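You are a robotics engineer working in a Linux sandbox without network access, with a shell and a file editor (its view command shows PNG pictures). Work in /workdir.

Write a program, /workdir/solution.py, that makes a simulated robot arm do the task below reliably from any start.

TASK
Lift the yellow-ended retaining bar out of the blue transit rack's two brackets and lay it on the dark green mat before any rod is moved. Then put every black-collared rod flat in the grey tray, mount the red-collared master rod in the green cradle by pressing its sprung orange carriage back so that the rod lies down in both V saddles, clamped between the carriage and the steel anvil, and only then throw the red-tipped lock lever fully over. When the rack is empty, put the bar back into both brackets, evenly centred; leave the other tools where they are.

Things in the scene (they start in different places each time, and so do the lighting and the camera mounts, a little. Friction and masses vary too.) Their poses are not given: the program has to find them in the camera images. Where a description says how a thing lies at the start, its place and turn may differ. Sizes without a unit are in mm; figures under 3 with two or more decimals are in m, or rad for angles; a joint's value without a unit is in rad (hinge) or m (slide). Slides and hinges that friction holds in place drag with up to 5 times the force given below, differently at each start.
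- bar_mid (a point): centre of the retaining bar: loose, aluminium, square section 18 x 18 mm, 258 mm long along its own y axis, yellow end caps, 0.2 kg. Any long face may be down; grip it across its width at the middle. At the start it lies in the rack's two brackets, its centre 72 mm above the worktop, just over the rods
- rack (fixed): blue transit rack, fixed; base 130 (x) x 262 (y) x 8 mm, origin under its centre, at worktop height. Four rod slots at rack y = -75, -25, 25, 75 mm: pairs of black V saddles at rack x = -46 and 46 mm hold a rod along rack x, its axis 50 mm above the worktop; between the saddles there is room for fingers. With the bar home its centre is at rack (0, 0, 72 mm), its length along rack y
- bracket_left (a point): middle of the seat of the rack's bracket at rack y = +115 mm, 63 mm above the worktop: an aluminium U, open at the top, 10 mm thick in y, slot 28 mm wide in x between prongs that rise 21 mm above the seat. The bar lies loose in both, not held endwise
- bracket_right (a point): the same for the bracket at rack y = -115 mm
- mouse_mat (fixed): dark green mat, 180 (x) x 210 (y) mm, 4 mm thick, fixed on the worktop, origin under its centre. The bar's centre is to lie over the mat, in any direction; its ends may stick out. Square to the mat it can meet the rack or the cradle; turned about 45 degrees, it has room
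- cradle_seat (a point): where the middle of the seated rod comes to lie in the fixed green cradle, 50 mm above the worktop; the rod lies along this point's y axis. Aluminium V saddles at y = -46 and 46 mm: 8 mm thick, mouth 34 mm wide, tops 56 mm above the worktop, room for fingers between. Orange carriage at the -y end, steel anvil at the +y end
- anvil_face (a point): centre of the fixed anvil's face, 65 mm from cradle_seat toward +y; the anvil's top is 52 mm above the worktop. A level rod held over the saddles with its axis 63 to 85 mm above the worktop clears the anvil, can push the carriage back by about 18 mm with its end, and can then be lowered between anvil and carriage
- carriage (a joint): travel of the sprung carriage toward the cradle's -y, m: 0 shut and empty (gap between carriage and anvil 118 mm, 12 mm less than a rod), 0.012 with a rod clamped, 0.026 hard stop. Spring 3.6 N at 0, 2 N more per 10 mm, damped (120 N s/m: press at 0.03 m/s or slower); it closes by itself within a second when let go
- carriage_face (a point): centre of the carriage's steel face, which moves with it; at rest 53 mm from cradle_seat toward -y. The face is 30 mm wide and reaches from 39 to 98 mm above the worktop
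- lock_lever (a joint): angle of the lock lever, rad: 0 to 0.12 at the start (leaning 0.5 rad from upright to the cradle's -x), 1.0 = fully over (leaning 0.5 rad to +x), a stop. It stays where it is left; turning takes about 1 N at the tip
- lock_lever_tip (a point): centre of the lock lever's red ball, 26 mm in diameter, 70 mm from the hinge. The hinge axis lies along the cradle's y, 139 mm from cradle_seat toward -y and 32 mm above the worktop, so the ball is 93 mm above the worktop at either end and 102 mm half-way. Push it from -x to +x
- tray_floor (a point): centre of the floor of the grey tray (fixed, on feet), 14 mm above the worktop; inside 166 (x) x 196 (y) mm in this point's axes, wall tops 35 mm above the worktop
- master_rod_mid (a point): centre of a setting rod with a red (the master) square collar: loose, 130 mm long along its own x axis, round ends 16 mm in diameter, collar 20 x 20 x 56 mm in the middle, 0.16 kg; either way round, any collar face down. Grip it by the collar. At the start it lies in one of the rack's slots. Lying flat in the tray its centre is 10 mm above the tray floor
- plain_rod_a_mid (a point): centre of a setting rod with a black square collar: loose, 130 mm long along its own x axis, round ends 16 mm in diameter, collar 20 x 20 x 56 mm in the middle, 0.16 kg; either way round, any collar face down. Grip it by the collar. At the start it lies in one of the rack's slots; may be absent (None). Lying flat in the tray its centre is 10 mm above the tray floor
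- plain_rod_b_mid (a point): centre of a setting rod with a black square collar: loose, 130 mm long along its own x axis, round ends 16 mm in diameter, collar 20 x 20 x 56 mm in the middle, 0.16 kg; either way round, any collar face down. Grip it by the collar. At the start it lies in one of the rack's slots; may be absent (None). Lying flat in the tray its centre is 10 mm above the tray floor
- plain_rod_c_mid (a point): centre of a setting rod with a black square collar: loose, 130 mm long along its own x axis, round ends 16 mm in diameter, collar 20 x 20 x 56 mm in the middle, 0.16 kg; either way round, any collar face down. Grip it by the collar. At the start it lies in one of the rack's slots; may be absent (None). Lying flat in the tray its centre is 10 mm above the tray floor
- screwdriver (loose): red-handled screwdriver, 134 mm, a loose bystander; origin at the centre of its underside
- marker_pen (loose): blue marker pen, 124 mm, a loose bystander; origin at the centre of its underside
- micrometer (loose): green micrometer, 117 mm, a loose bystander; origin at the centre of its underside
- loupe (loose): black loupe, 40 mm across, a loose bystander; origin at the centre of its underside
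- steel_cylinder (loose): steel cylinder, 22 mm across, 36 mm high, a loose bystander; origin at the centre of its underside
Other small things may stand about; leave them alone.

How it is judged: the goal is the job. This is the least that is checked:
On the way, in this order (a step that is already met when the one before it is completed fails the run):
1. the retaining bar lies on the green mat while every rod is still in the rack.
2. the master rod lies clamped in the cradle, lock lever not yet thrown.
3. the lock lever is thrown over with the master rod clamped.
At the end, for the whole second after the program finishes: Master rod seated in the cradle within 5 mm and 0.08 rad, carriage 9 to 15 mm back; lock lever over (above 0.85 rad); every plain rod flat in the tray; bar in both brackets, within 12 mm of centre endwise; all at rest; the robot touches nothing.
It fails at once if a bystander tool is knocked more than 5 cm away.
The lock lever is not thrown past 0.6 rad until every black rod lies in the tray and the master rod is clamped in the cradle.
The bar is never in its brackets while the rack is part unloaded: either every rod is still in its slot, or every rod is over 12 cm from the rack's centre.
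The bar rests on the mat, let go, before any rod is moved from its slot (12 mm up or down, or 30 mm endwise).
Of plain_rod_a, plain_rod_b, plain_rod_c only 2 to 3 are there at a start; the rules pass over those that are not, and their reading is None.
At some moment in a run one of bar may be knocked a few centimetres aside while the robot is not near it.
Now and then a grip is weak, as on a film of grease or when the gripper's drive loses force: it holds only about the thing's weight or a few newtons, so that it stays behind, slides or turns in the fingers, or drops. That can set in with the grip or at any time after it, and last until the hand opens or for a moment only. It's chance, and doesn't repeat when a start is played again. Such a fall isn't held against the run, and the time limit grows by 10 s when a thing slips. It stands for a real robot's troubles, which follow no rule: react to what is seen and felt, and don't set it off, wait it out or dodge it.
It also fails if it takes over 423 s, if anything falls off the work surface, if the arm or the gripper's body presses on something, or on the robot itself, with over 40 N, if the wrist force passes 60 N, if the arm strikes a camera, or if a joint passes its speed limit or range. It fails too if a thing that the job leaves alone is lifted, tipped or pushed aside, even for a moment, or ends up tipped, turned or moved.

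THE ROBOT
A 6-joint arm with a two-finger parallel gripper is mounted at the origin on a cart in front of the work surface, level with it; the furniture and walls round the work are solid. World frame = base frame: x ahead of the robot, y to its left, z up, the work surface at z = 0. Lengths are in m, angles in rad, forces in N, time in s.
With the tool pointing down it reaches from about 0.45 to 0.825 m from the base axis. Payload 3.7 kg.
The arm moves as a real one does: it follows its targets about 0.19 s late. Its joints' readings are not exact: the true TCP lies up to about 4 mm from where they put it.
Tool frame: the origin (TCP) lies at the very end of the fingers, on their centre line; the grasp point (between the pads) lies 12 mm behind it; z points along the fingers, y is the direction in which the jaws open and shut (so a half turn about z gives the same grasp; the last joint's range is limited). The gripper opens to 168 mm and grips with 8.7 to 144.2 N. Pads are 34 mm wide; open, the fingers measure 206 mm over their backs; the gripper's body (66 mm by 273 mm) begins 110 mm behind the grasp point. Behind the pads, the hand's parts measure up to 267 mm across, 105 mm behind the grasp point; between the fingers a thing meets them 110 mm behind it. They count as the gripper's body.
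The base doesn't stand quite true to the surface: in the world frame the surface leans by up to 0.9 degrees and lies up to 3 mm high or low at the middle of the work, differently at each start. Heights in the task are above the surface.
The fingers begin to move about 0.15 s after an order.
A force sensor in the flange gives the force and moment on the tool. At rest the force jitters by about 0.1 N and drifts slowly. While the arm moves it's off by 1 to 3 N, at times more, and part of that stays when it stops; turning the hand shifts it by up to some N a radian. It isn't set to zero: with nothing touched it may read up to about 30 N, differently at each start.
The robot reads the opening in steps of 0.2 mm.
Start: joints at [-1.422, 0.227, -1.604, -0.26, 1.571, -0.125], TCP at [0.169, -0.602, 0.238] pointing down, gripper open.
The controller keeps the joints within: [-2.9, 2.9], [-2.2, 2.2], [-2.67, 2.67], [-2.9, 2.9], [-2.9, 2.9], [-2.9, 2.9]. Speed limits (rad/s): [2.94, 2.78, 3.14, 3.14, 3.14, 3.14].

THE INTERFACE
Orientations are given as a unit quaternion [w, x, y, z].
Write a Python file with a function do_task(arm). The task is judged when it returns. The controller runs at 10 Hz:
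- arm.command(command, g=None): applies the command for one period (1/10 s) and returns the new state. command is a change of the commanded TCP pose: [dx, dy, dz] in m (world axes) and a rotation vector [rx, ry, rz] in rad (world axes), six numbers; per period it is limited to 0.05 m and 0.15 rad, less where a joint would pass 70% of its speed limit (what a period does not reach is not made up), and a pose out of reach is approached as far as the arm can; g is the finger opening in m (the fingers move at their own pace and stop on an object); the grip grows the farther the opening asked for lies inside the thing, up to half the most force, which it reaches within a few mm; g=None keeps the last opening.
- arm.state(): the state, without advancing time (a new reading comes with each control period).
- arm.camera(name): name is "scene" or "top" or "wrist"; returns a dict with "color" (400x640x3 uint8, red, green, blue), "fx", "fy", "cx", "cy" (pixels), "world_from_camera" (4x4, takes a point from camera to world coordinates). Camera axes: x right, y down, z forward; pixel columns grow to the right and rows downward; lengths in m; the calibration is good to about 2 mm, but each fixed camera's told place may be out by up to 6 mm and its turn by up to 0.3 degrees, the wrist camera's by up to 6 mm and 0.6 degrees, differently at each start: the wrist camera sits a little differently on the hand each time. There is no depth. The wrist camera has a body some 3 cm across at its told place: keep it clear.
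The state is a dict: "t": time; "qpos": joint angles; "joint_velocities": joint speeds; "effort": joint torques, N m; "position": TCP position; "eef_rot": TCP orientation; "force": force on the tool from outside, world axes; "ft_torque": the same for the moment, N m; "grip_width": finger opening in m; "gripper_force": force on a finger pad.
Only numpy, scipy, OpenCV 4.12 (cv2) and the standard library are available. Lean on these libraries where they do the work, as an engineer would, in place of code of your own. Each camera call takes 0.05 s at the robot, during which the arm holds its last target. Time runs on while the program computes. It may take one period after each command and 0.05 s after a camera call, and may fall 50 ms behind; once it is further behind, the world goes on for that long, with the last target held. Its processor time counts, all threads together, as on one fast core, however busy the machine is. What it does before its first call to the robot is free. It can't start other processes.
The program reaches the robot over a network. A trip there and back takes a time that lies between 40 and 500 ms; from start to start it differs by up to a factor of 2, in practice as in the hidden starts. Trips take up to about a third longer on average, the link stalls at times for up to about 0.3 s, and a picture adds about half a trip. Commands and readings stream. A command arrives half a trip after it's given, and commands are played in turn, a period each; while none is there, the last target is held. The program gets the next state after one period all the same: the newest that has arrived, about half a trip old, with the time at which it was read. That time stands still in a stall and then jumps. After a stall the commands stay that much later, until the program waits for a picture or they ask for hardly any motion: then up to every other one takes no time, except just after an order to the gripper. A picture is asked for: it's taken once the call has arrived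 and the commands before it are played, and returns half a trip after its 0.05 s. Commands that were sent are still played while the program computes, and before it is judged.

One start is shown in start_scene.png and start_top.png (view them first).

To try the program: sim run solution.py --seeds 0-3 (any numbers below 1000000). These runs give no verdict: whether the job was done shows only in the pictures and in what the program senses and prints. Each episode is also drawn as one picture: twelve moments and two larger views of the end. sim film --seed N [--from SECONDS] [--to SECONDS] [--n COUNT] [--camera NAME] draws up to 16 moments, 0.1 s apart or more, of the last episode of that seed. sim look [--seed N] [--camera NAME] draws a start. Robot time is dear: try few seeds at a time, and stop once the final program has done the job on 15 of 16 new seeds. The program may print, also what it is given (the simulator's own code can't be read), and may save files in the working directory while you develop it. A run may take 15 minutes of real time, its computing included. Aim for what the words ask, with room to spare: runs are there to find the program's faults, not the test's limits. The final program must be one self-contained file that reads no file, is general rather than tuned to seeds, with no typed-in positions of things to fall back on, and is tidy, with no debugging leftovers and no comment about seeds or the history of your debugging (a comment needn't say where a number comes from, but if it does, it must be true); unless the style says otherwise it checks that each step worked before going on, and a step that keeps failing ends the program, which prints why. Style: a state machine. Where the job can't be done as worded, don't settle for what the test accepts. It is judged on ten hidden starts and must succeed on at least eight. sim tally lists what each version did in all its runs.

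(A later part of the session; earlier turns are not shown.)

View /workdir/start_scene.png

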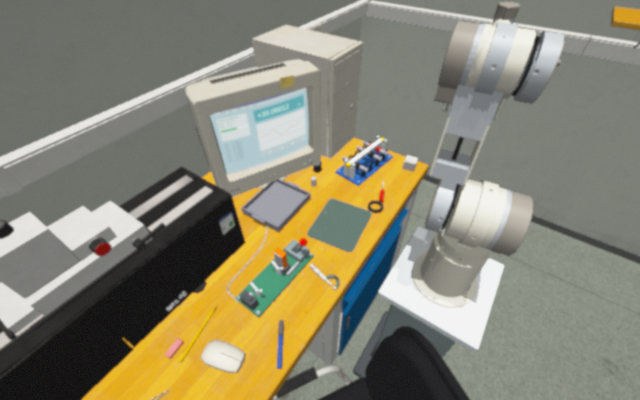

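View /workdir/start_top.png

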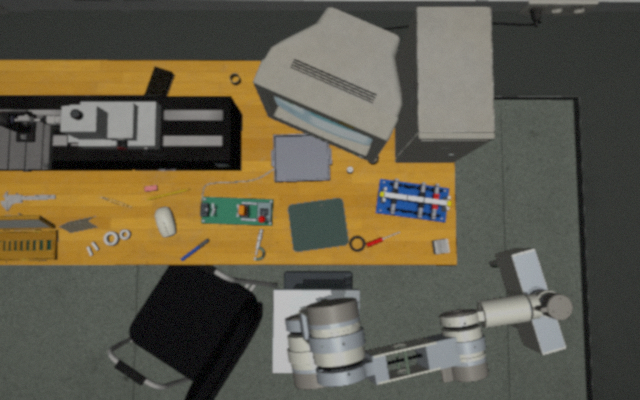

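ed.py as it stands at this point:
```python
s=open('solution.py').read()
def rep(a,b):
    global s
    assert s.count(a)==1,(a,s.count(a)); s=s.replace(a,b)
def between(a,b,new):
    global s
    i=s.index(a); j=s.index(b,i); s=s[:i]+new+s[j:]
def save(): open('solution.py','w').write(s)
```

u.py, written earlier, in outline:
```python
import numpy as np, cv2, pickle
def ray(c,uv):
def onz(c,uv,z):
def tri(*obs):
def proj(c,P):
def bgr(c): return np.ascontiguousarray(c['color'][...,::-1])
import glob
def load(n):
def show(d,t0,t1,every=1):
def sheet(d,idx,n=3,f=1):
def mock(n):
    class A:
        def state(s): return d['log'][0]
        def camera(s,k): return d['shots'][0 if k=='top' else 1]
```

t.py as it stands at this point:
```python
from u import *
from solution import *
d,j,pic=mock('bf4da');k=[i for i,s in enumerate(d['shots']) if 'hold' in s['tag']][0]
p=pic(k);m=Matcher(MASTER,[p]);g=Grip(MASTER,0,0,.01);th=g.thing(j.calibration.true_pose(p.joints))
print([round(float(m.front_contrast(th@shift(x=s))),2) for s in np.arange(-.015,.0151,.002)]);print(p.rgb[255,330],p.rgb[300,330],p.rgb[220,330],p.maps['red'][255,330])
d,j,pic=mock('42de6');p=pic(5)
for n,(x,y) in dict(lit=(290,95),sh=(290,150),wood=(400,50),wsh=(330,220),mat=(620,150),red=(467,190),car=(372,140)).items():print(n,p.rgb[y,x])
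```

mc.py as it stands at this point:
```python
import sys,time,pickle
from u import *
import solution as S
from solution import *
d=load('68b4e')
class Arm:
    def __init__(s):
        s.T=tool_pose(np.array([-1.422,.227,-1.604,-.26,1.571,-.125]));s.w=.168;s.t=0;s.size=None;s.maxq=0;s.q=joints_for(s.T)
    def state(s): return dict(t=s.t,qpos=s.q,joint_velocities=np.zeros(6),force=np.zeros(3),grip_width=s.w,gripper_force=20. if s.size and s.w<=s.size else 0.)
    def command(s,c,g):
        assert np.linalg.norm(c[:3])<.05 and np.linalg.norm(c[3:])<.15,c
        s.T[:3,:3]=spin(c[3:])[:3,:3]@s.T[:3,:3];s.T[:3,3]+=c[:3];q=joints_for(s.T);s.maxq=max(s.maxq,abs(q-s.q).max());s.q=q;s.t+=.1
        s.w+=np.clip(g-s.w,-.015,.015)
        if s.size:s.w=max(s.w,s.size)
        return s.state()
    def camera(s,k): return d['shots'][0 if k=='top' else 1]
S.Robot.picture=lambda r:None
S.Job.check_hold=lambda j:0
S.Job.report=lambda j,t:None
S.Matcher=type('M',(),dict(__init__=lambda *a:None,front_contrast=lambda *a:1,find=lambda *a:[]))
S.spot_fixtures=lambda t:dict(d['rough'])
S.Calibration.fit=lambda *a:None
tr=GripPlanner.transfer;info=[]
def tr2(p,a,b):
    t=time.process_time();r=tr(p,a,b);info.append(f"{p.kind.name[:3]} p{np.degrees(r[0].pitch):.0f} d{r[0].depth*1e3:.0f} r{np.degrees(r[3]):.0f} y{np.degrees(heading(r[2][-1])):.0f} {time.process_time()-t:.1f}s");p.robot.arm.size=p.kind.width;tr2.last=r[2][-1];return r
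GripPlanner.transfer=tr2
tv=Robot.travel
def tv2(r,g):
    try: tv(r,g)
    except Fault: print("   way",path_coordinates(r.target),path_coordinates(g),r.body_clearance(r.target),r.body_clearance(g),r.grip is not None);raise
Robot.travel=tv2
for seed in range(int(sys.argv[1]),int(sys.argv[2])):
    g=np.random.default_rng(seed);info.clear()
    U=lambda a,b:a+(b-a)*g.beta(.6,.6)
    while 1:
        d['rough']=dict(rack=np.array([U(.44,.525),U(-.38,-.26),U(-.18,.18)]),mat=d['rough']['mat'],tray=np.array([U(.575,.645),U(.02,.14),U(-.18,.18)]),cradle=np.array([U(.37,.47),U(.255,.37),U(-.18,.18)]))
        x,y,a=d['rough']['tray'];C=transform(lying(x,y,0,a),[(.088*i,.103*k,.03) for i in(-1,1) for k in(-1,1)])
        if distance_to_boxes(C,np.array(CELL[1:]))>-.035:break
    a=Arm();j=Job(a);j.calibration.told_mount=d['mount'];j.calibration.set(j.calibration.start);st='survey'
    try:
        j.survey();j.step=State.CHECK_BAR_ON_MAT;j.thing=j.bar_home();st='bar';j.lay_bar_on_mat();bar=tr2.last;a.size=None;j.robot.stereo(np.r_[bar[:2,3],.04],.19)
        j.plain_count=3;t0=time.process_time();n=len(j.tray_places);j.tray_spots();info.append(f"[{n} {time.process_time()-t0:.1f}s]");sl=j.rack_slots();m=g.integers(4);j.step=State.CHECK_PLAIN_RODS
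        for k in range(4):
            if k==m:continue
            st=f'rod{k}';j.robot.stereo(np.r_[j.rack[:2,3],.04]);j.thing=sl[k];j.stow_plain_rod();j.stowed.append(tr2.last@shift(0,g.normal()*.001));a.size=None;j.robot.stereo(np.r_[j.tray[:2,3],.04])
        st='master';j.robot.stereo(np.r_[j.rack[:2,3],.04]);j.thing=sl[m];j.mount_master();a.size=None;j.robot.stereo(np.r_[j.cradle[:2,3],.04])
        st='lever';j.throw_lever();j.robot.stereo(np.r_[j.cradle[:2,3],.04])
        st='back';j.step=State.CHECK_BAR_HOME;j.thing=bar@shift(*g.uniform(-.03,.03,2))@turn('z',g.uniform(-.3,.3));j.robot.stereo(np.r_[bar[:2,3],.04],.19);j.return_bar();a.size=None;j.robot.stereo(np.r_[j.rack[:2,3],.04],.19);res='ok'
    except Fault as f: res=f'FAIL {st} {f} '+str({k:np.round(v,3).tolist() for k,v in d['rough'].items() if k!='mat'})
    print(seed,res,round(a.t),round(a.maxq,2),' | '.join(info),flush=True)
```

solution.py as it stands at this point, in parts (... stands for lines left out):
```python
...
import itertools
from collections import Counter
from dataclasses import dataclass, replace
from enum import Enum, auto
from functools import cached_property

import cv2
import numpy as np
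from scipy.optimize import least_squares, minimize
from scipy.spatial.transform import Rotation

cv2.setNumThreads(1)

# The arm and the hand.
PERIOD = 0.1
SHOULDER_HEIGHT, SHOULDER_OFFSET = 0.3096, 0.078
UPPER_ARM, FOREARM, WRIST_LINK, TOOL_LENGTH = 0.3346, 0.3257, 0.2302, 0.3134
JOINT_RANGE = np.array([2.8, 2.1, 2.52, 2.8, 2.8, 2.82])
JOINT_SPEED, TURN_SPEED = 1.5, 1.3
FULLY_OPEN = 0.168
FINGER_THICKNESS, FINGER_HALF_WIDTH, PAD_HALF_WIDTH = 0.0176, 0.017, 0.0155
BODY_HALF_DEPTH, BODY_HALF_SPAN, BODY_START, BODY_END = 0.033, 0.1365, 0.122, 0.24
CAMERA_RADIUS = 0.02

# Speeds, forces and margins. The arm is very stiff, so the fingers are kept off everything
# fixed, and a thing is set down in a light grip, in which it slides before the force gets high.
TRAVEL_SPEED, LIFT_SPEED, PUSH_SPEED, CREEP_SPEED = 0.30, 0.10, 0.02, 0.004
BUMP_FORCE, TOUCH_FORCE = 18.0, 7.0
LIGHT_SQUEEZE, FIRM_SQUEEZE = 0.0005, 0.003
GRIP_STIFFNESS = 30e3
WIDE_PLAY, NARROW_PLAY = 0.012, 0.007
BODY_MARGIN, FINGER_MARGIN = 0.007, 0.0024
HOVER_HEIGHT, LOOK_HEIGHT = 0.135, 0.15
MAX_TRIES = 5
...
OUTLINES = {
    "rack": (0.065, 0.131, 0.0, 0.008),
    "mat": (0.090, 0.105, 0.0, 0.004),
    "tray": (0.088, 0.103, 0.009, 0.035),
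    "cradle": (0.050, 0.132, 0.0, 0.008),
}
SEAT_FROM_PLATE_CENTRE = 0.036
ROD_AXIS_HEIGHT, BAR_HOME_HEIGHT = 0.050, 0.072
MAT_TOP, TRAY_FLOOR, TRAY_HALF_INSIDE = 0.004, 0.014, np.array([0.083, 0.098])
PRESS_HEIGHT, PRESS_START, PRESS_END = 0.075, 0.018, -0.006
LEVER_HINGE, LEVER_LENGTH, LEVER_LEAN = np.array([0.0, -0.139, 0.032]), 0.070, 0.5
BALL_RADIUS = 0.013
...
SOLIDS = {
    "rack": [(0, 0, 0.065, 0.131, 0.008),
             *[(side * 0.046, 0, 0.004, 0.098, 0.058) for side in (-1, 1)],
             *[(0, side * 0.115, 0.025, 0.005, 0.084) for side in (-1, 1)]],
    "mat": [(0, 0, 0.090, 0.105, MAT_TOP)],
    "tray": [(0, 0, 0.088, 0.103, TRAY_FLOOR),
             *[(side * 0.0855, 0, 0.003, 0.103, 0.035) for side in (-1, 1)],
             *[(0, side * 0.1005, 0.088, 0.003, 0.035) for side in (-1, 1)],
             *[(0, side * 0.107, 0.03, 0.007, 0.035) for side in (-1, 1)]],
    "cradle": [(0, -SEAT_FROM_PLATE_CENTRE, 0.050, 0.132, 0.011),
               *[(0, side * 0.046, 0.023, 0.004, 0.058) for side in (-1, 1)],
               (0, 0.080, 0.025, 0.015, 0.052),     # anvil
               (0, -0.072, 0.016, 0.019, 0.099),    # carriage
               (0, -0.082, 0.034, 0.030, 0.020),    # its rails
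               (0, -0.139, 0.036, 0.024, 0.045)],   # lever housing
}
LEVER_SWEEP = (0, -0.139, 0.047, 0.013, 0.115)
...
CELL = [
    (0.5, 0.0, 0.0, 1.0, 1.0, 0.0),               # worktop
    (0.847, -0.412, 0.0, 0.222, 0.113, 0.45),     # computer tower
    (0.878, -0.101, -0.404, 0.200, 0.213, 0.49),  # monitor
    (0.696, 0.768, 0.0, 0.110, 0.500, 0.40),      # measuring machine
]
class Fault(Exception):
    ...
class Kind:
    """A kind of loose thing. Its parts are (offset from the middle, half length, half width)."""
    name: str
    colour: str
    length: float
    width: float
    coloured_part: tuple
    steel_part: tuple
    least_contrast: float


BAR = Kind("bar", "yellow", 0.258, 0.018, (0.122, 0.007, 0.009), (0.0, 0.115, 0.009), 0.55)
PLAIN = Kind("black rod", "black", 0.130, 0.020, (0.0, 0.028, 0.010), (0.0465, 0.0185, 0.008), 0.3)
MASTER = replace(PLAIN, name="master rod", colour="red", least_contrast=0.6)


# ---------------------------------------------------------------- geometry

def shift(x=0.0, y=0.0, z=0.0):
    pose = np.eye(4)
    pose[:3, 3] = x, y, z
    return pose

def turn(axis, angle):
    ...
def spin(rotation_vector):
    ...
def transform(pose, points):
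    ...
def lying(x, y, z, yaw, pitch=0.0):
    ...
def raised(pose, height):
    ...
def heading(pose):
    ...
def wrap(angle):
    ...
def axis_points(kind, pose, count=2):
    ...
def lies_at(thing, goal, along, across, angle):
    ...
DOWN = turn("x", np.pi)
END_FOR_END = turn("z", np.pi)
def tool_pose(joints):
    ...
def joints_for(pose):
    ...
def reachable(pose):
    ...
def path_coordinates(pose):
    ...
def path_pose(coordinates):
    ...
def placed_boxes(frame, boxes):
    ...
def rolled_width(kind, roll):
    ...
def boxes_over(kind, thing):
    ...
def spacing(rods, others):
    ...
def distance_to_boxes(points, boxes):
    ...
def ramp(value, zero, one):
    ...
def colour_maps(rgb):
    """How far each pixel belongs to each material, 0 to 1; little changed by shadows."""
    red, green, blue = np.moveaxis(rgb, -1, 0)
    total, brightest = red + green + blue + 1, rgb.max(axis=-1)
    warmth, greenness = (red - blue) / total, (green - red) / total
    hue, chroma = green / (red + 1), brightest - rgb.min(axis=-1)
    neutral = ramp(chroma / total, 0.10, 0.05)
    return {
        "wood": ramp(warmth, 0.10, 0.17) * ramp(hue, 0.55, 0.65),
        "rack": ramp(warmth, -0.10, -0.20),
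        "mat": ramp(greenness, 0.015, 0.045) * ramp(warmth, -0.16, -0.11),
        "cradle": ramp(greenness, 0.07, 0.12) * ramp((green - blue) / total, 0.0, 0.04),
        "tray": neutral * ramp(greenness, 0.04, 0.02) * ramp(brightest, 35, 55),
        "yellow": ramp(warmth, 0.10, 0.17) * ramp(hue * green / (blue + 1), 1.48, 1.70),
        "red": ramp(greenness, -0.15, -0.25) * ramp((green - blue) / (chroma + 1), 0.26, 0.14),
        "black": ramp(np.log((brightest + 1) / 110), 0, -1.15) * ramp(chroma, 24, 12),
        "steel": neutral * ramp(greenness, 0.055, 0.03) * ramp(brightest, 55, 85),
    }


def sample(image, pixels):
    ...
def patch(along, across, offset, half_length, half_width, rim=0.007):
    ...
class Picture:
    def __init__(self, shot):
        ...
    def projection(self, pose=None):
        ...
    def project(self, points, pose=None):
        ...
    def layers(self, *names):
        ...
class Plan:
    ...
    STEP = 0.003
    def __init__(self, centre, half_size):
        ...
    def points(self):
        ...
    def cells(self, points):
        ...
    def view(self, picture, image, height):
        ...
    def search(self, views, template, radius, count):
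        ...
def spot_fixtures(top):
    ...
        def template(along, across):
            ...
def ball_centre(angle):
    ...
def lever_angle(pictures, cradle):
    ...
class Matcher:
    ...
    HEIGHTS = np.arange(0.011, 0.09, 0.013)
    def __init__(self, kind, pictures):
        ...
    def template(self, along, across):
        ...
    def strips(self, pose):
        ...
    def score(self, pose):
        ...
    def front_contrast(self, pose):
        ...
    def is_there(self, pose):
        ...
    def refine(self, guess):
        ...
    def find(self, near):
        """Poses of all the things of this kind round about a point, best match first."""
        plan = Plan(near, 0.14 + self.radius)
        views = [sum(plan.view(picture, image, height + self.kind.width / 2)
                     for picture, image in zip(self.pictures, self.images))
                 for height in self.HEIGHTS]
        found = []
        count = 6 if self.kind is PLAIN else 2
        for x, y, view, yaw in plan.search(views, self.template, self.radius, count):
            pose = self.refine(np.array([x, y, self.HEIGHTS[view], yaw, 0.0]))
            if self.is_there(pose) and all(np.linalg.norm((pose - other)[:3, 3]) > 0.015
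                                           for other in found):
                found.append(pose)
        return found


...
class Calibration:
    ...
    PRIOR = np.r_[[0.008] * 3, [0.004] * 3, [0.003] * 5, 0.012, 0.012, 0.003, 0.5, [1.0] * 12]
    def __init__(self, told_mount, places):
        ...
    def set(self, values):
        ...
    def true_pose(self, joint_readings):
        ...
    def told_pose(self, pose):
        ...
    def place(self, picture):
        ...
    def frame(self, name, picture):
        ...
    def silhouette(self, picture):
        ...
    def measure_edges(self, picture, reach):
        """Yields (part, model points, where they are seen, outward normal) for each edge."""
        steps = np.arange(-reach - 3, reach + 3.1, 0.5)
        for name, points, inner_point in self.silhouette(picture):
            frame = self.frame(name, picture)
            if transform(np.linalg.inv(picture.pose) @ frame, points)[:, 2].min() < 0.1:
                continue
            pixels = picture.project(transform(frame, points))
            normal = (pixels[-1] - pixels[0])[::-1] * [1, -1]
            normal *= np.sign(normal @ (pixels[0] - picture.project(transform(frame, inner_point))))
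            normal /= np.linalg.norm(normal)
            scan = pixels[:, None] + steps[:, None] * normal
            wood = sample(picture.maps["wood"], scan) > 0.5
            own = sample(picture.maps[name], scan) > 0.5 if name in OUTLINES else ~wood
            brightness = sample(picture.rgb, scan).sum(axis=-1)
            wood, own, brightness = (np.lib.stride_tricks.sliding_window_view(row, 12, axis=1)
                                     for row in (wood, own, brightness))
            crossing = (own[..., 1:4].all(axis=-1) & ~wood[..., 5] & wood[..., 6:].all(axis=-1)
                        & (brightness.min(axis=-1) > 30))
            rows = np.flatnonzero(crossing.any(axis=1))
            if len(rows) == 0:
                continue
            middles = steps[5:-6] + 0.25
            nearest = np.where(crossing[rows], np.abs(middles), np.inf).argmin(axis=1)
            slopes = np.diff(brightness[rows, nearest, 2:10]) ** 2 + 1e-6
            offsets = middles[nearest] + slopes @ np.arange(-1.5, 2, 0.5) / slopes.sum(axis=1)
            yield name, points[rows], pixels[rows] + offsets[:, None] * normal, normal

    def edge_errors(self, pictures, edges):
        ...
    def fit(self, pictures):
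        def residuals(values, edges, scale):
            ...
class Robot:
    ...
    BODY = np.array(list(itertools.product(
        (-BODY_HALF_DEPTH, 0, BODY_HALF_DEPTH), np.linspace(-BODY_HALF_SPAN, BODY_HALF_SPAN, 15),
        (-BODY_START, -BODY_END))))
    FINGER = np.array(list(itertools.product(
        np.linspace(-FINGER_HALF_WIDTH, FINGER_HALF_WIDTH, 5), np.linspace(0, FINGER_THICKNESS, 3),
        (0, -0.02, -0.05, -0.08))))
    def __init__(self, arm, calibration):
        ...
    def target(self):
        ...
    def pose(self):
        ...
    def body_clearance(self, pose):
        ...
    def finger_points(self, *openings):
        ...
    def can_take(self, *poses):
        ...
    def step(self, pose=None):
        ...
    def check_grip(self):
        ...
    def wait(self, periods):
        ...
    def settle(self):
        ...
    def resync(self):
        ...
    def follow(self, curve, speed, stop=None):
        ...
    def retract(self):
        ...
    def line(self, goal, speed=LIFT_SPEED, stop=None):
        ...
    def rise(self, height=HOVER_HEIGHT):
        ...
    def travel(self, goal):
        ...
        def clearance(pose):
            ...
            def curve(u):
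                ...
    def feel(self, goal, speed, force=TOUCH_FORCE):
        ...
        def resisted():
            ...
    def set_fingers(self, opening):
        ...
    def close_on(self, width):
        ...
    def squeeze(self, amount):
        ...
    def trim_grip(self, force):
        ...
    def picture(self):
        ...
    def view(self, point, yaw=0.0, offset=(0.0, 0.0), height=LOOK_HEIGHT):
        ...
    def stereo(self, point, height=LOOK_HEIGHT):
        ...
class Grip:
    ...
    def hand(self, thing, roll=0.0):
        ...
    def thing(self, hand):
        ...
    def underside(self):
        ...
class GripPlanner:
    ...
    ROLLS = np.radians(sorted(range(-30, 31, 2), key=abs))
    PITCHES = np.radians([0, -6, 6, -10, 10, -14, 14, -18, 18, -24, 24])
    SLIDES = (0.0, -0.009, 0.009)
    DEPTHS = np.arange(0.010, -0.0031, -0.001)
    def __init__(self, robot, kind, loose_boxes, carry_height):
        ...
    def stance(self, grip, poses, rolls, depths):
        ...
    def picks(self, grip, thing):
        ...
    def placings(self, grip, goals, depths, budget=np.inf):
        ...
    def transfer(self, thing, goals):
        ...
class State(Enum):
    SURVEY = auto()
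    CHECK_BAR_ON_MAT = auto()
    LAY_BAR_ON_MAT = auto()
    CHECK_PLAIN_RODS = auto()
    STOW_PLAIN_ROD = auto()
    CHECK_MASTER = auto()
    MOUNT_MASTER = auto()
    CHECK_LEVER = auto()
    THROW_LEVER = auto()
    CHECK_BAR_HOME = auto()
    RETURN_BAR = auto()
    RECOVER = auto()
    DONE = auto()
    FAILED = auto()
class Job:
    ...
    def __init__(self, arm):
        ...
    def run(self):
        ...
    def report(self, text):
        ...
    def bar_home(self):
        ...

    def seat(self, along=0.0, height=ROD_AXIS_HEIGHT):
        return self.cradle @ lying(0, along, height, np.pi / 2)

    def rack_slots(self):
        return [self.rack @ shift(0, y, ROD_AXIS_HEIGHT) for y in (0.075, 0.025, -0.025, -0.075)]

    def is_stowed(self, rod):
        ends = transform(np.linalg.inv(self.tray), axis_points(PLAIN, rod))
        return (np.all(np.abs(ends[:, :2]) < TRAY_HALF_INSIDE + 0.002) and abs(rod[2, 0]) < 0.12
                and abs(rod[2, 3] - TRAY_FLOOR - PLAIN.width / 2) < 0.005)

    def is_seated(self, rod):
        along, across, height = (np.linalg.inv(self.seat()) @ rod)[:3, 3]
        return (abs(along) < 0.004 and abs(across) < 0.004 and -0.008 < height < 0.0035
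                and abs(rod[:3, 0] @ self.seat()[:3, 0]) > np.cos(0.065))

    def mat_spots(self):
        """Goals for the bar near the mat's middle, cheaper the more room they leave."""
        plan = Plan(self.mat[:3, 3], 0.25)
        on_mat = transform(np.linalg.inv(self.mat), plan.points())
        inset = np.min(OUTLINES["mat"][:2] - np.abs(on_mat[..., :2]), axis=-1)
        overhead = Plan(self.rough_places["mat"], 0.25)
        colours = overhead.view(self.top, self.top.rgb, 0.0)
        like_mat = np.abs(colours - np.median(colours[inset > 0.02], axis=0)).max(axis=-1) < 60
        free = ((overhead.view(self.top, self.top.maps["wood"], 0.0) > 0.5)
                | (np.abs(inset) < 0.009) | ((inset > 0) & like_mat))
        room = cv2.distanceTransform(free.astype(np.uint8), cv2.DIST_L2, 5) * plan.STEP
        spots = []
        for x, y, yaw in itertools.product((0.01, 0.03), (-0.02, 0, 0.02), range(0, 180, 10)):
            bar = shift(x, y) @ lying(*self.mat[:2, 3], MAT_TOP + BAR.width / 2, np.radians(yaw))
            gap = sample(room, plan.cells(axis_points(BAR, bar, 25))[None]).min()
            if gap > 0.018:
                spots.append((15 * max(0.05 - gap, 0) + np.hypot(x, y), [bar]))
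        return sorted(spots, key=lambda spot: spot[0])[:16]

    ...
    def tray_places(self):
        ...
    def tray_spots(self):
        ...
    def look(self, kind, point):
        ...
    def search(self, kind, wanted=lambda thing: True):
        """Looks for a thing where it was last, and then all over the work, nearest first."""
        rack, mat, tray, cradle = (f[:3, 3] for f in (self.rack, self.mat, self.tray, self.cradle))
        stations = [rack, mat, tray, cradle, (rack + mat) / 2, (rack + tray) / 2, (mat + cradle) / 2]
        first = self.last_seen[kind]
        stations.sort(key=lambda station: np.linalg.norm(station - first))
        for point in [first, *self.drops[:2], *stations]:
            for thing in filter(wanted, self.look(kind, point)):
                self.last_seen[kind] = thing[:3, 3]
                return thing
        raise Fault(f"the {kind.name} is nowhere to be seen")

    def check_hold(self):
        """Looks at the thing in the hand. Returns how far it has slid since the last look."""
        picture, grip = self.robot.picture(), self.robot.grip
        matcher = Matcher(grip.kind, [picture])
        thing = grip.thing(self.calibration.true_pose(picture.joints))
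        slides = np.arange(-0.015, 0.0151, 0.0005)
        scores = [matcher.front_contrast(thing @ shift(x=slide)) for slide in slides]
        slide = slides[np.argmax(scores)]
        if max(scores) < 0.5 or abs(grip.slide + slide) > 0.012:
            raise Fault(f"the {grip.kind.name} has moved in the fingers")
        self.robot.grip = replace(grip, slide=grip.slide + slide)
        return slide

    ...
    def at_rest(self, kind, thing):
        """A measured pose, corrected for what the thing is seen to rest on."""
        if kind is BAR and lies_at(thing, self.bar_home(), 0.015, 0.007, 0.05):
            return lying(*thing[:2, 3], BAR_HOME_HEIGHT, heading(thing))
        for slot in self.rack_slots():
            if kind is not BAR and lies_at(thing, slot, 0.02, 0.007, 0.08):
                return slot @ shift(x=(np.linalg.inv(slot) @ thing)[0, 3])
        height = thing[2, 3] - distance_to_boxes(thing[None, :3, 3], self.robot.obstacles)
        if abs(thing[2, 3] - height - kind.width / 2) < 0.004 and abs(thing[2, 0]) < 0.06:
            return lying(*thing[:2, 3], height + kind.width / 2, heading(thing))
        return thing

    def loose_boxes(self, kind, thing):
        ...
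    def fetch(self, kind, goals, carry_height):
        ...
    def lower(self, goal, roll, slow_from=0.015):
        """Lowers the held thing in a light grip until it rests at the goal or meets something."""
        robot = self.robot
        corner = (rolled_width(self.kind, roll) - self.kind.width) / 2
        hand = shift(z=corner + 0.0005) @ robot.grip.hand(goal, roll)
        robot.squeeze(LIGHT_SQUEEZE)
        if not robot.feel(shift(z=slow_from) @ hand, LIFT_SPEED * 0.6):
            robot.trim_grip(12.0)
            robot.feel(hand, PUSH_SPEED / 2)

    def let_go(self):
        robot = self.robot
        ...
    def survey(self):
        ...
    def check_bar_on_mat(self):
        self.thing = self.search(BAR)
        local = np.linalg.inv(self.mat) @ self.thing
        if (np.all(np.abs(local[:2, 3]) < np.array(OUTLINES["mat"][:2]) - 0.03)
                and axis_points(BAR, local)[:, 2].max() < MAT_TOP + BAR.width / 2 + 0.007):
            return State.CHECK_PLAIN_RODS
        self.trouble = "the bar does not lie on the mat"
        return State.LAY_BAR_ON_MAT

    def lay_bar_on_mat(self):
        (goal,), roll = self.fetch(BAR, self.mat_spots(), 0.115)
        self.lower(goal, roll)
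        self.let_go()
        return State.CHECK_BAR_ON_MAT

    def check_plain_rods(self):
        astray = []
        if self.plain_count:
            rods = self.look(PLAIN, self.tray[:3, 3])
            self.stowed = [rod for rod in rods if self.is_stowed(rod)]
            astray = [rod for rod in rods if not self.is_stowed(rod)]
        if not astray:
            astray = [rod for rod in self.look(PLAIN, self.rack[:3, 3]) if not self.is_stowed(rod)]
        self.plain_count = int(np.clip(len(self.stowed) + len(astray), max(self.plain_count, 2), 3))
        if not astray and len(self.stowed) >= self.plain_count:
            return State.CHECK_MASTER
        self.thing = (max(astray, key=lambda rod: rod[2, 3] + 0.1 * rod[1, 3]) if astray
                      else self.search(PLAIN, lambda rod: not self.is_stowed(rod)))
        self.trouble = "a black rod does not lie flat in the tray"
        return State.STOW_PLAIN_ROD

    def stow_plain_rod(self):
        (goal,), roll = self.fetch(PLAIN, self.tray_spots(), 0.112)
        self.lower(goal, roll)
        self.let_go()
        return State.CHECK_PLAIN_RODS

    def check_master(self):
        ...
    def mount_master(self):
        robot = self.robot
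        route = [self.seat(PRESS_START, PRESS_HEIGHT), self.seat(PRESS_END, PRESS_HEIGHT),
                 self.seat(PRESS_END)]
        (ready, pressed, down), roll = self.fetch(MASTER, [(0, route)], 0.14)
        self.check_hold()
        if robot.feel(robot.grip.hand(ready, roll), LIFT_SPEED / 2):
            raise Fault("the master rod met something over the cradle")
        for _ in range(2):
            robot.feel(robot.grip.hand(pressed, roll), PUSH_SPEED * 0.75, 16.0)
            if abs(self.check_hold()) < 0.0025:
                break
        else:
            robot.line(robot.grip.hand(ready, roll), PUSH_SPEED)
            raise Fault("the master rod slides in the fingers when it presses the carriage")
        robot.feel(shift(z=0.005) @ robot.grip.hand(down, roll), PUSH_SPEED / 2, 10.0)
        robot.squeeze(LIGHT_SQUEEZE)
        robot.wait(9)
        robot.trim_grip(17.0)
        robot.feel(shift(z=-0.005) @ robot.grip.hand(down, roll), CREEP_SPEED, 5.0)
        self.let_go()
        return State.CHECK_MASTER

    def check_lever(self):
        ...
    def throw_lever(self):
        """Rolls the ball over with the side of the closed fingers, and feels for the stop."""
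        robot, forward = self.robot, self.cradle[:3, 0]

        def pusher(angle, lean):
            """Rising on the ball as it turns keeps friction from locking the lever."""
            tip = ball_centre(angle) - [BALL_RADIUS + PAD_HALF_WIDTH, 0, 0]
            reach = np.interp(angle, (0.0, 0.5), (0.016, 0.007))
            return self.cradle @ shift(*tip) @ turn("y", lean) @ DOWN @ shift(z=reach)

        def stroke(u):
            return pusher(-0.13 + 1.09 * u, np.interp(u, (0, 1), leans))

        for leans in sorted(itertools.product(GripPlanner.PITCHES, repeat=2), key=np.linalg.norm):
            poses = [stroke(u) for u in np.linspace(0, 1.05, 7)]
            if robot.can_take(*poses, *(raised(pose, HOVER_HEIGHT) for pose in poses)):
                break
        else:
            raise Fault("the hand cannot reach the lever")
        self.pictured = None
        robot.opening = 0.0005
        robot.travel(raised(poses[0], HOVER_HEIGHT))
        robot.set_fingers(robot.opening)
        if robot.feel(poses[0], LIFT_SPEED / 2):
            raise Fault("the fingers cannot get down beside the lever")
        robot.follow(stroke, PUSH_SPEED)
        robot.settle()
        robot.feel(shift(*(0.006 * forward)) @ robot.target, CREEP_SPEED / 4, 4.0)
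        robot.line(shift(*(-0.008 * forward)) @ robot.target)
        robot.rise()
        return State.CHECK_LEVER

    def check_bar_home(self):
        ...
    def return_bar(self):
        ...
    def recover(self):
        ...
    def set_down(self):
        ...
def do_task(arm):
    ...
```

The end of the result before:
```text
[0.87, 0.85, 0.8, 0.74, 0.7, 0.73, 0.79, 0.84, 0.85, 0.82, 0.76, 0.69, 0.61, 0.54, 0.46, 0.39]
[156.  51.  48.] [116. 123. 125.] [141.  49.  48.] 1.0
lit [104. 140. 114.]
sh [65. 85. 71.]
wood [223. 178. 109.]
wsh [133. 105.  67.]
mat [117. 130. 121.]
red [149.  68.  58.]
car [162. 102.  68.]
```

```bash
cd /workdir; python3 - <<'E'
from ed import *
rep('''            own = sample(picture.maps[name], scan) > 0.5 if name in OUTLINES else ~wood
''','')
rep('''            wood, own, brightness = (np.lib.stride_tricks.sliding_window_view(row, 12, axis=1)
                                     for row in (wood, own, brightness))
            crossing = (own[..., 1:4].all(axis=-1) & ~wood[..., 5] & wood[..., 6:].all(axis=-1)
                        & (brightness.min(axis=-1) > 30))
''','''            wood, brightness = (sliding_window_view(row, 12, axis=1) for row in (wood, brightness))
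            crossing = (~wood[..., :6].any(axis=-1) & wood[..., 6:].all(axis=-1)
                        & (brightness.min(axis=-1) > 30))
''')
rep('from scipy.optimize','from numpy.lib.stride_tricks import sliding_window_view\nfrom scipy.optimize')
rep('ramp(np.log((brightest + 1) / 110), 0, -1.15) * ramp(chroma, 24, 12)','ramp(np.log((brightest + 1) / 140), 0, -1.35) * ramp(chroma / (brightest + 20), 0.32, 0.2)')
rep('ramp(greenness, 0.07, 0.12)','ramp(greenness, 0.05, 0.11)')
rep('ramp(greenness, 0.015, 0.045)','ramp(greenness, 0.01, 0.04)')
rep('''        scores = [matcher.front_contrast(thing @ shift(x=slide)) for slide in slides]
        slide = slides[np.argmax(scores)]
        if max(scores) < 0.5 or''','''        slide = max(slides, key=lambda slide: matcher.score(thing @ shift(x=slide)))
        if matcher.front_contrast(thing @ shift(x=slide)) < 0.5 or''')
rep('''                self.last_seen[kind] = thing[:3, 3]
                return thing
''','''                self.last_seen[kind] = thing[:3, 3]
                return thing
            self.pictured = None
''')
rep('''            if self.is_there(pose) and all(''','''            if pose[2, 3] < self.kind.highest and self.is_there(pose) and all(''')
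rep('''    least_contrast: float
''','''    least_contrast: float
    highest: float
''')
between('BAR = Kind(','\n\n# ----','''BAR = Kind("bar", "yellow", 0.258, 0.018, (0.122, 0.007, 0.009), (0.0, 0.115, 0.009),
           least_contrast=0.55, highest=0.11)
PLAIN = Kind("black rod", "black", 0.130, 0.020, (0.0, 0.028, 0.010), (0.0465, 0.0185, 0.008),
             least_contrast=0.27, highest=0.085)
MASTER = replace(PLAIN, name="master rod", colour="red", least_contrast=0.6)
''')
rep('np.array(OUTLINES["mat"][:2]) - 0.03','np.array(OUTLINES["mat"][:2]) - 0.015')
between('''        robot.feel(shift(z=0.005) @ robot.grip.hand(down''','''        self.let_go()''','''        robot.squeeze(LIGHT_SQUEEZE)
        robot.wait(9)
        robot.trim_grip(14.0)
        seated = robot.grip.hand(down, roll)
        if not robot.feel(shift(z=0.002) @ seated, PUSH_SPEED / 2, 9.0):
            robot.feel(shift(z=-0.006) @ seated, CREEP_SPEED, 4.0)
''')
rep('0.02, 0.004','0.02, 0.0012'); rep('CREEP_SPEED / 4','CREEP_SPEED')
save()
E
cat > t.py <<'E'
from u import *
from solution import *
import sys
for n in sys.argv[1:]:
  d,j,pic=mock(n);C=Calibration(d['mount'],j.rough_places);P=[pic(i) for i in range(2,9)];C.fit(P);print(n,np.round((C.values-d['values'])*1e3,1)[11:]);
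  E=[list(C.measure_edges(p,3)) for p in P];e=np.abs(C.edge_errors(P,E));parts=np.concatenate([[a]*len(b) for m in E for a,b,_,_ in m]);print('  ',{k:(int((e[parts==k]<1).sum()),int((parts==k).sum())) for k in set(parts.tolist())},np.median(e))
  S=d['shots']
  for i in range(9,len(S)-1):
    if S[i]['tag']=='/picture' and S[i+1]['tag']=='/picture' and S[i+1]['t']-S[i]['t']<2.9:
      a,b=pic(i),pic(i+1);y=(a.pose+b.pose)[1,3]/2
      if 0.02<y<.17 and a.pose[0,3]>.5:
        m=Matcher(PLAIN,[a,b])
        for T in m.find(j.tray[:3,3]):print('    ',i,np.round((np.linalg.inv(j.tray)@T)[:3,3]*1e3,1),round(np.degrees(T[2,0]),1),(m.strips(T)*m.weights).sum(axis=(1,2)).ravel())
E
OMP_NUM_THREADS=1 python3 t.py 68b4e 21dbf bf4da 42de6
cat > touch.py <<'E'
def script(job):
    r=job.robot
    JOINT_RANGE[2]=2.66
    r.travel(shift(.45,-.2,.2)@DOWN); r.resync(); r.opening=.03
    for yaw in (0,90):
        r.line(shift(.45,0,.13)@turn('z',np.radians(yaw))@DOWN); r.line(shift(.45,0,.035)@turn('z',np.radians(yaw))@DOWN); r.wait(8)
        r.line(shift(.40,0,.035)@turn('z',np.radians(yaw))@DOWN,.02); r.wait(8); print(r.state['qpos'],r.state['force'],r.state['effort'])
    r.line(shift(.345,0,.035)@turn('y',.17)@turn('z',np.radians(90))@DOWN,.02); r.wait(8); print(r.state['qpos'],r.state['force'],r.state['effort'],(r.pose-r.target)[:3,3])
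E
cat solution.py hook.py touch.py > dev.py; sim run dev.py --seeds 3
```

```text
68b4e [ 0.2 -0.6  0.  -3.5 -0.   0.1  0.2 -0.1  0.1  0.5 -0.1 -0.   0.2 -0.2  0.   0.2]
   {'rack': (217, 232), 'mat': (263, 264), 'tray': (191, 203), 'finger': (294, 319), 'cradle': (194, 203)} 0.18985036667999924
     13 [-8.8 53.2 29.1] -5.0 [0.6157 0.0713 0.6896 0.0755]
     17 [-9.1  2.2 29. ] -4.4 [0.6377 0.078  0.6321 0.0724]
     17 [-8.8 53.1 29.2] -4.8 [0.6052 0.0707 0.6818 0.0753]
21dbf [ 0.1  0.4 -0.1  2.8 -0.   0.1  0.2 -0.1  0.   0.9 -0.1  0.1  0.2 -0.1 -0.   0.3]
   {'rack': (214, 231), 'mat': (270, 274), 'tray': (159, 186), 'finger': (313, 344), 'cradle': (192, 205)} 0.28758171611273753
     14 [-8.2 58.3 29. ] -2.1 [0.5209 0.1103 0.5735 0.0809]
     18 [-8.2  4.4 25.9] -1.3 [0.6403 0.1021 0.5751 0.094 ]
     18 [-8.2 58.3 29. ] -1.9 [0.5141 0.1053 0.5694 0.0782]
bf4da [ -0.   -0.1  -0.  -10.4  -0.1   0.1   0.   -0.1   0.   -0.   -0.1   0.    0.1  -0.1   0.    0. ]
   {'rack': (216, 233), 'mat': (287, 290), 'tray': (174, 181), 'finger': (307, 333), 'cradle': (204, 209)} 0.20831952473615134
     17 [-7.7 55.3 25.1] -3.7 [0.5572 0.0594 0.6991 0.0608]
     21 [-7.7 55.2 25.3] -3.7 [0.6955 0.0609 0.5519 0.059 ]
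     21 [-7.4 -4.3 28.7] -4.1 [0.5933 0.0547 0.5186 0.0607]
42de6 [  -0.9   -1.2   -0.4 -130.1   -0.7   -0.    -1.5   -0.3   -0.5    2.2   -0.5   -0.8    1.1    0.1   -1.3   -0.8]
   {'rack': (191, 208), 'mat': (285, 297), 'tray': (156, 163), 'finger': (260, 288), 'cradle': (163, 167)} 0.23443159347532705
seed 3: ran (29.21 s, 1.53 s of it while the program computed)
  peaks (forces smoothed over 0.04 s; joint_speed as a share of its limit): {'wrist_N': 2.24, 'joint_speed': 0.38}
  printed:
    d/r_d9c93
    [-0.1958  0.0738 -2.6288 -1.132   1.5708 -0.1957] [ 3.9181 -0.1404  1.0078] [ -2.6174 -23.5302  17.0709  -9.8156   0.2685  -0.2862]
    [-0.196   0.0727 -2.63   -1.1323  1.5708 -1.7667] [ 2.7583 -1.8358  0.6045] [ -2.7088 -24.6792  16.5491  -9.777    0.0224  -0.2933]
    [-0.1972 -0.0954 -2.5946 -0.7635  1.5379 -1.7653] [ 2.6187 -2.522  -0.4016] [ -2.9603 -21.369   26.2975  -6.8692  -0.4719   0.278 ] [ 0.0006 -0.      0.0001]
seed 3 drawn, picture: /workdir/pics/film_11_3.png
1 run
```

```bash
cd /workdir; python3 - <<'E'
from ed import *
rep('2.1, 2.52,','2.1, 2.6,')
between('    def is_stowed','    def is_seated','''    def in_tray(self, rod):
        ends = transform(np.linalg.inv(self.tray), axis_points(PLAIN, rod))
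        return (np.all(np.abs(ends[:, :2]) < TRAY_HALF_INSIDE + 0.002) and abs(rod[2, 0]) < 0.15
                and abs(rod[2, 3] - TRAY_FLOOR - PLAIN.width / 2) < 0.009)

    def is_stowed(self, rod):
        return any(lies_at(rod, other, 0.01, 0.01, 0.2) for other in self.stowed)

''')
rep('''            self.stowed = [rod for rod in rods if self.is_stowed(rod)]
''','''            self.stowed = []
            for rod in sorted(filter(self.in_tray, rods), key=lambda rod: rod[2, 3]):
                if np.all(spacing([rod], self.stowed)[0] > 0.011):
                    self.stowed.append(rod)
''')
rep('''        if abs(thing[2, 3] - height - kind.width / 2) < 0.004 and abs(thing[2, 0]) < 0.06:''','''        if max(abs(thing[2, 3] - height - kind.width / 2), abs(thing[2, 0]) * kind.length / 2) < 0.0065:''')
rep('(0.01, 0.03), (-0.02, 0, 0.02)','(0.015, 0.03), (-0.02, 0, 0.02)')
save()
E
cat > inject.py <<'E'
_cmd=Spy.command
def _command(s,c,g=None):
    j=s.job
    if not hasattr(s,'rng') and s.shots:
        s.rng=np.random.default_rng(int(abs(s.shots[0]['world_from_camera'][0,3])*1e7)+SALT); s.which=set(s.rng.choice(WHICH,NDROP,replace=False).tolist()); s.n=-1; s.held=False; s.k=0; s.open=0
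    if j:
        held=j.robot.grip is not None
        if held and not s.held: s.n+=1; s.k=0; s.at=int(s.rng.integers(8,55))
        s.held=held
        if held:
            s.k+=1
            if s.n in s.which and s.k==s.at: s.open=5; print('      !! injected drop at',j.robot.pose[:3,3],s.tag)
        if s.open: s.open-=1; g=0.026
    return _cmd(s,c,g)
Spy.command=_command
SALT=0; WHICH=range(6); NDROP=2
E
sed -i "s/shift(\*g.uniform(-.03,.03,2))@turn('z',g.uniform(-.3,.3))/turn('z',(an:=g.uniform(0,6.3)))@shift(.065)@turn('z',g.uniform(-.3,.3)-an)/" mc.py
export OMP_NUM_THREADS=1; for k in 0 1 2 3; do python3 mc.py $((k*15)) $((k*15+15)) > mc$k.txt 2>&1 & done; wait; grep -hv " ok " mc?.txt; cat mc?.txt | grep -c ok
cat solution.py hook.py inject.py > dev.py; sim run dev.py --seeds 10,14,1
```

```text
9 FAIL back the hand has no room to move the bar from where it lies {'rack': [0.513, -0.379, 0.168], 'tray': [0.575, 0.045, -0.115], 'cradle': [0.385, 0.324, 0.173]} 142 0.13 bar p0 d2 r0 y-60 0.4s | [317 0.2s] | bla p0 d7 r0 y-7 0.1s | bla p-6 d5 r0 y-7 0.0s | bla p-6 d5 r0 y-7 0.4s | mas p-6 d10 r0 y-80 0.1s
10 FAIL back the hand has no room to move the bar from where it lies {'rack': [0.52, -0.272, 0.114], 'tray': [0.579, 0.025, -0.145], 'cradle': [0.439, 0.28, -0.096]} 137 0.14 bar p0 d1 r0 y-60 0.5s | [275 0.2s] | bla p-6 d5 r0 y-8 0.1s | bla p0 d7 r0 y-8 0.0s | bla p-10 d4 r0 y-8 0.2s | mas p-10 d10 r-2 y85 0.1s
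12 FAIL back the hand has no room to move the bar from where it lies {'rack': [0.484, -0.3, 0.162], 'tray': [0.575, 0.042, -0.013], 'cradle': [0.433, 0.256, 0.086]} 138 0.14 bar p0 d6 r0 y-60 0.2s | [306 0.2s] | bla p0 d7 r0 y-1 0.1s | bla p0 d7 r0 y-1 0.0s | bla p0 d7 r0 y-1 0.0s | mas p0 d10 r0 y95 0.2s
30 FAIL back the hand has no room to move the bar from where it lies {'rack': [0.463, -0.375, 0.13], 'tray': [0.599, 0.041, -0.067], 'cradle': [0.38, 0.257, 0.142]} 141 0.15 bar p0 d6 r0 y-60 0.1s | [217 0.3s] | bla p0 d7 r0 y-4 0.0s | bla p0 d7 r0 y-4 0.0s | bla p-6 d5 r0 y-4 0.2s | mas p0 d10 r0 y-82 0.1s
59 FAIL back the hand has no room to move the bar from where it lies {'rack': [0.451, -0.313, -0.18], 'tray': [0.577, 0.056, -0.154], 'cradle': [0.467, 0.346, -0.002]} 142 0.13 bar p0 d6 r0 y120 0.1s | [327 0.2s] | bla p0 d7 r0 y-9 0.1s | bla p0 d7 r0 y-9 0.0s | bla p0 d7 r0 y-9 0.3s | mas p0 d10 r12 y-90 0.2s
55
seed 10: ran (241.86 s, 14.78 s of it while the program computed)
  peaks (forces smoothed over 0.04 s; joint_speed as a share of its limit): {'wrist_N': 15.3, 'joint_speed': 0.44}
  printed:
    d/r_bf4da
       2.4 s  SURVEY
          cal [  1.4521   5.4219   4.0529   2.9533  -2.5285  -4.2829  -1.7446   3.9982   1.2245  -2.8614   6.1563  -7.0988 -10.2309  -0.9779 236.7336] 
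          [ 0.4759 -0.3208  0.0824  0.3922 -0.0073  0.1331  0.6289  0.0645 -0.0223  0.4544  0.2743 -0.087 ]
      26.1 s  CHECK_BAR_ON_MAT
          see bar rack (-0.4,2.3,71.1) yaw -90.0 pitch 0.1 score 1.36
      26.1 s  LAY_BAR_ON_MAT
          plan: hand yaw -85 tilt 0 slide 0.0 goal (422.2,-7.3,13.0) yaw -60.0 pitch 0.0
          closed w 17.8 f 18
          pitch 0 depth 6.0 goalroll 0 w 17.7 f 72
          lowered to 0.6 f 8
      49.8 s  CHECK_BAR_ON_MAT
          see bar mat (66.6,51.8,12.3) yaw -58.0 pitch 1.0 score 1.37
      54.7 s  CHECK_PLAIN_RODS
          see black rod rack (-0.4,76.0,49.7) yaw 0.1 pitch -0.3 score 1.15
          see black rod rack (-3.8,-24.5,50.9) yaw -0.1 pitch -0.2 score 1.01
      61.3 s  STOW_PLAIN_ROD
          plan: hand yaw 5 tilt 0 slide 0.0 goal (622.1,119.6,24.0) yaw -1.3 pitch 0.0
          closed w 20.0 f 19
          pitch 0 depth 7.0 goalroll 0 w 19.8 f 72
          lowered to 0.6 f 10
      83.4 s  CHECK_PLAIN_RODS
          see black rod tray (-7.8,55.3,25.1) yaw 1.0 pitch -4.4 score 0.69
          see black rod rack (-3.8,-24.5,50.8) yaw -0.1 pitch -0.3 score 1.02
      94.2 s  STOW_PLAIN_ROD
          plan: hand yaw 5 tilt 6 slide 0.0 goal (620.7,59.7,24.0) yaw -1.3 pitch 0.0
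          closed w 20.0 f 18
          !! injected drop at [0.6119 0.0492 0.1108] /stow_plain_rod/fetch/travel/settle
          pitch -6 depth 5.0 goalroll 0 w 19.8 f 72
     109.7 s  the black rod slipped out of the fingers
     109.7 s  RECOVER
     111.4 s  CHECK_PLAIN_RODS
          see black rod tray (-7.7,55.2,25.3) yaw 1.0 pitch -3.8 score 0.68
          see black rod tray (-16.3,-59.3,29.7) yaw -3.0 pitch -4.5 score 0.62
     122.8 s  CHECK_MASTER
          see master rod rack (-0.7,-75.1,52.2) yaw -0.1 pitch 0.0 score 1.34
     122.8 s  MOUNT_MASTER
          plan: hand yaw 5 tilt 0 slide 0.0 goal (457.0,304.2,50.0) yaw 85.0 pitch 0.0
          closed w 20.0 f 21
          !! injected drop at [ 0.4818 -0.3956  0.1254] /mount_master/fetch/travel
     139.3 s  the master rod slipped out of the fingers
     139.3 s  RECOVER
     140.2 s  CHECK_MASTER
          see master rod rack (3.8,-24.8,52.9) yaw 0.3 pitch 1.0 score 1.30
     144.8 s  MOUNT_MASTER
          plan: hand yaw 5 tilt 0 slide 0.0 goal (457.0,304.2,50.0) yaw 85.0 pitch 0.0
          closed w 20.0 f 21
          pitch 0 depth 10.0 goalroll -10 w 19.8 f 72
          slide -0.5
          slide 2.0
     176.7 s  CHECK_MASTER
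          see master rod seat (-0.5,-0.6,49.4) yaw 90.1 pitch -1.6 score 1.20
          see master rod seat (-28.6,-140.7,79.8) yaw 77.9 pitch 31.5 score 0.95
     182.1 s  CHECK_LEVER
          see master rod seat (-0.5,-0.6,49.5) yaw 90.0 pitch -1.4 score 1.20
          see master rod seat (-28.3,-139.2,82.3) yaw 77.4 pitch 31.7 score 0.95
          lever 0.07
     182.1 s  THROW_LEVER
     198.4 s  CHECK_LEVER
          see master rod seat (-0.5,-0.5,49.5) yaw 90.0 pitch -1.5 score 1.20
          lever 0.99
     202.8 s  CHECK_BAR_HOME
          see bar mat (66.5,51.3,11.3) yaw -57.9 pitch 0.3 score 1.37
     209.2 s  RETURN_BAR
          plan: hand yaw -50 tilt 0 slide 0.0 goal (475.9,-320.8,72.0) yaw -85.3 pitch 0.0
          closed w 17.8 f 18
          pitch 0 depth 6.0 goalroll 0 w 17.7 f 72
          slide -1.0
          lowered to 1.2 f 8
     233.6 s  CHECK_BAR_HOME
          see bar rack (0.3,-1.4,71.0) yaw -90.0 pitch 0.7 score 1.37
     238.8 s  DONE
seed 14: ran (344.29 s, 45.71 s of it while the program computed)
  peaks (forces smoothed over 0.04 s; joint_speed as a share of its limit): {'wrist_N': 2.02, 'joint_speed': 0.4}
  printed:
    d/r_42de6
       2.6 s  SURVEY
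          cal [ -1.1095   4.9824   0.7058  -2.1145  -3.1535  -0.0512  -1.4049   4.5498   1.4419  -2.5967   5.6635   4.2021   6.7654   0.3958 278.9094] 
          [ 0.5007 -0.2856  0.082   0.3921 -0.0071  0.1338  0.6302  0.0562  0.0235  0.3913  0.3497 -0.0796]
      30.8 s  CHECK_BAR_ON_MAT
      76.9 s  the bar is nowhere to be seen
      76.9 s  RECOVER
      76.9 s  CHECK_BAR_ON_MAT
     129.7 s  the bar is nowhere to be seen
     129.7 s  RECOVER
     129.7 s  CHECK_BAR_ON_MAT
     182.1 s  the bar is nowhere to be seen
     182.1 s  RECOVER
     182.1 s  CHECK_BAR_ON_MAT
     235.3 s  the bar is nowhere to be seen
     235.3 s  RECOVER
     235.3 s  CHECK_BAR_ON_MAT
     288.3 s  the bar is nowhere to be seen
     288.3 s  RECOVER
     288.3 s  CHECK_BAR_ON_MAT
     340.7 s  the bar is nowhere to be seen
     340.7 s  giving up, CHECK_BAR_ON_MAT keeps failing: the bar is nowhere to be seen
     340.7 s  FAILED
seed 1: stopped at 423.01 s: out of time (423.01 s, 46.52 s of it while the program computed)
  peaks (forces smoothed over 0.04 s; joint_speed as a share of its limit): {'wrist_N': 15.75, 'joint_speed': 0.46}
  printed:
    d/r_c20a0
       2.4 s  SURVEY
          cal [  3.509    3.4688   3.8591   3.2669  -2.2308  -0.3476  -3.7309   3.0716   1.3308  -1.9902   5.8272   0.4911 -10.0009   0.2788 277.1238] 
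          [ 0.4735 -0.3475  0.1284  0.3921 -0.007   0.1342  0.587   0.1203  0.0837  0.4315  0.3066  0.1829]
      26.9 s  CHECK_BAR_ON_MAT
          see bar rack (0.0,-0.5,71.3) yaw -89.9 pitch 0.2 score 1.31
      26.9 s  LAY_BAR_ON_MAT
          plan: hand yaw -83 tilt 0 slide 0.0 goal (407.1,-7.0,13.0) yaw -80.0 pitch 0.0
          closed w 17.8 f 18
          pitch 0 depth 5.0 goalroll -2 w 17.8 f 60
          lowered to 0.9 f 9
      50.9 s  CHECK_BAR_ON_MAT
          see bar mat (-11.6,-12.6,11.8) yaw -93.7 pitch -0.2 score 1.17
      56.2 s  CHECK_PLAIN_RODS
          see black rod rack (-0.9,-75.1,49.6) yaw 0.2 pitch 1.0 score 0.85
          see black rod rack (1.7,-24.6,50.9) yaw -0.0 pitch 0.1 score 0.84
      63.1 s  STOW_PLAIN_ROD
          plan: hand yaw 7 tilt 0 slide 0.0 goal (600.0,61.2,24.0) yaw 4.8 pitch 0.0
          closed w 20.0 f 19
          !! injected drop at [ 0.4917 -0.1562  0.1059] /stow_plain_rod/fetch/travel
      77.2 s  the black rod slipped out of the fingers
      77.2 s  RECOVER
      78.6 s  CHECK_PLAIN_RODS
          see black rod rack (-0.9,-75.1,50.0) yaw 0.2 pitch 1.1 score 0.84
      90.3 s  STOW_PLAIN_ROD
          plan: hand yaw 7 tilt 0 slide 0.0 goal (600.0,61.2,24.0) yaw 4.8 pitch 0.0
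          closed w 20.0 f 19
          pitch 0 depth 7.0 goalroll 0 w 19.8 f 72
          lowered to 0.7 f 9
     113.1 s  CHECK_PLAIN_RODS
          see black rod tray (8.1,-58.4,27.9) yaw -0.4 pitch 1.7 score 0.43
          see black rod tray (8.2,-59.3,26.8) yaw -0.1 pitch 2.0 score 0.51
          see black rod tray (8.2,-59.4,27.1) yaw -0.3 pitch 2.0 score 0.52
          see black rod tray (7.9,-58.4,27.8) yaw -0.3 pitch 1.0 score 0.43
          see black rod tray (5.7,-62.6,29.1) yaw 1.2 pitch -2.8 score 0.75
     184.6 s  the black rod is nowhere to be seen
     184.6 s  RECOVER
     184.6 s  CHECK_PLAIN_RODS
          see black rod tray (8.0,-58.4,27.5) yaw 0.0 pitch 1.5 score 0.43
          see black rod tray (8.2,-59.3,27.0) yaw -0.3 pitch 2.0 score 0.51
          see black rod tray (8.2,-59.4,27.1) yaw -0.3 pitch 2.2 score 0.52
          see black rod tray (7.9,-58.3,27.8) yaw -0.2 pitch 1.0 score 0.43
          see black rod tray (5.8,-62.4,28.6) yaw 1.2 pitch -2.5 score 0.75
     259.1 s  the black rod is nowhere to be seen
     259.1 s  RECOVER
     259.1 s  CHECK_PLAIN_RODS
          see black rod tray (8.0,-58.5,27.4) yaw -0.1 pitch 1.2 score 0.43
          see black rod tray (8.2,-59.3,26.8) yaw -0.2 pitch 2.1 score 0.51
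          see black rod tray (8.2,-59.4,27.2) yaw -0.2 pitch 1.9 score 0.52
          see black rod tray (8.1,-58.4,27.8) yaw -0.3 pitch 1.5 score 0.43
          see black rod tray (5.5,-62.8,29.5) yaw 1.2 pitch -2.7 score 0.75
     334.1 s  the black rod is nowhere to be seen
     334.1 s  RECOVER
     334.1 s  CHECK_PLAIN_RODS
          see black rod tray (7.9,-58.5,27.3) yaw -0.1 pitch 1.2 score 0.43
          see black rod tray (8.1,-59.3,26.9) yaw -0.2 pitch 1.5 score 0.51
          see black rod tray (8.2,-59.4,27.0) yaw -0.3 pitch 2.0 score 0.52
          see black rod tray (8.0,-58.3,28.1) yaw -0.3 pitch 1.4 score 0.43
          see black rod tray (5.7,-62.5,28.9) yaw 1.3 pitch -2.6 score 0.75
     408.8 s  the black rod is nowhere to be seen
     408.8 s  RECOVER
     408.8 s  CHECK_PLAIN_RODS
          see black rod tray (8.0,-58.4,27.4) yaw -0.2 pitch 1.1 score 0.43
seed 1 drawn, picture: /workdir/pics/film_14_1.png
seed 10 drawn, picture: /workdir/pics/film_14_10.png
seed 14 drawn, picture: /workdir/pics/film_14_14.png
3 run
```

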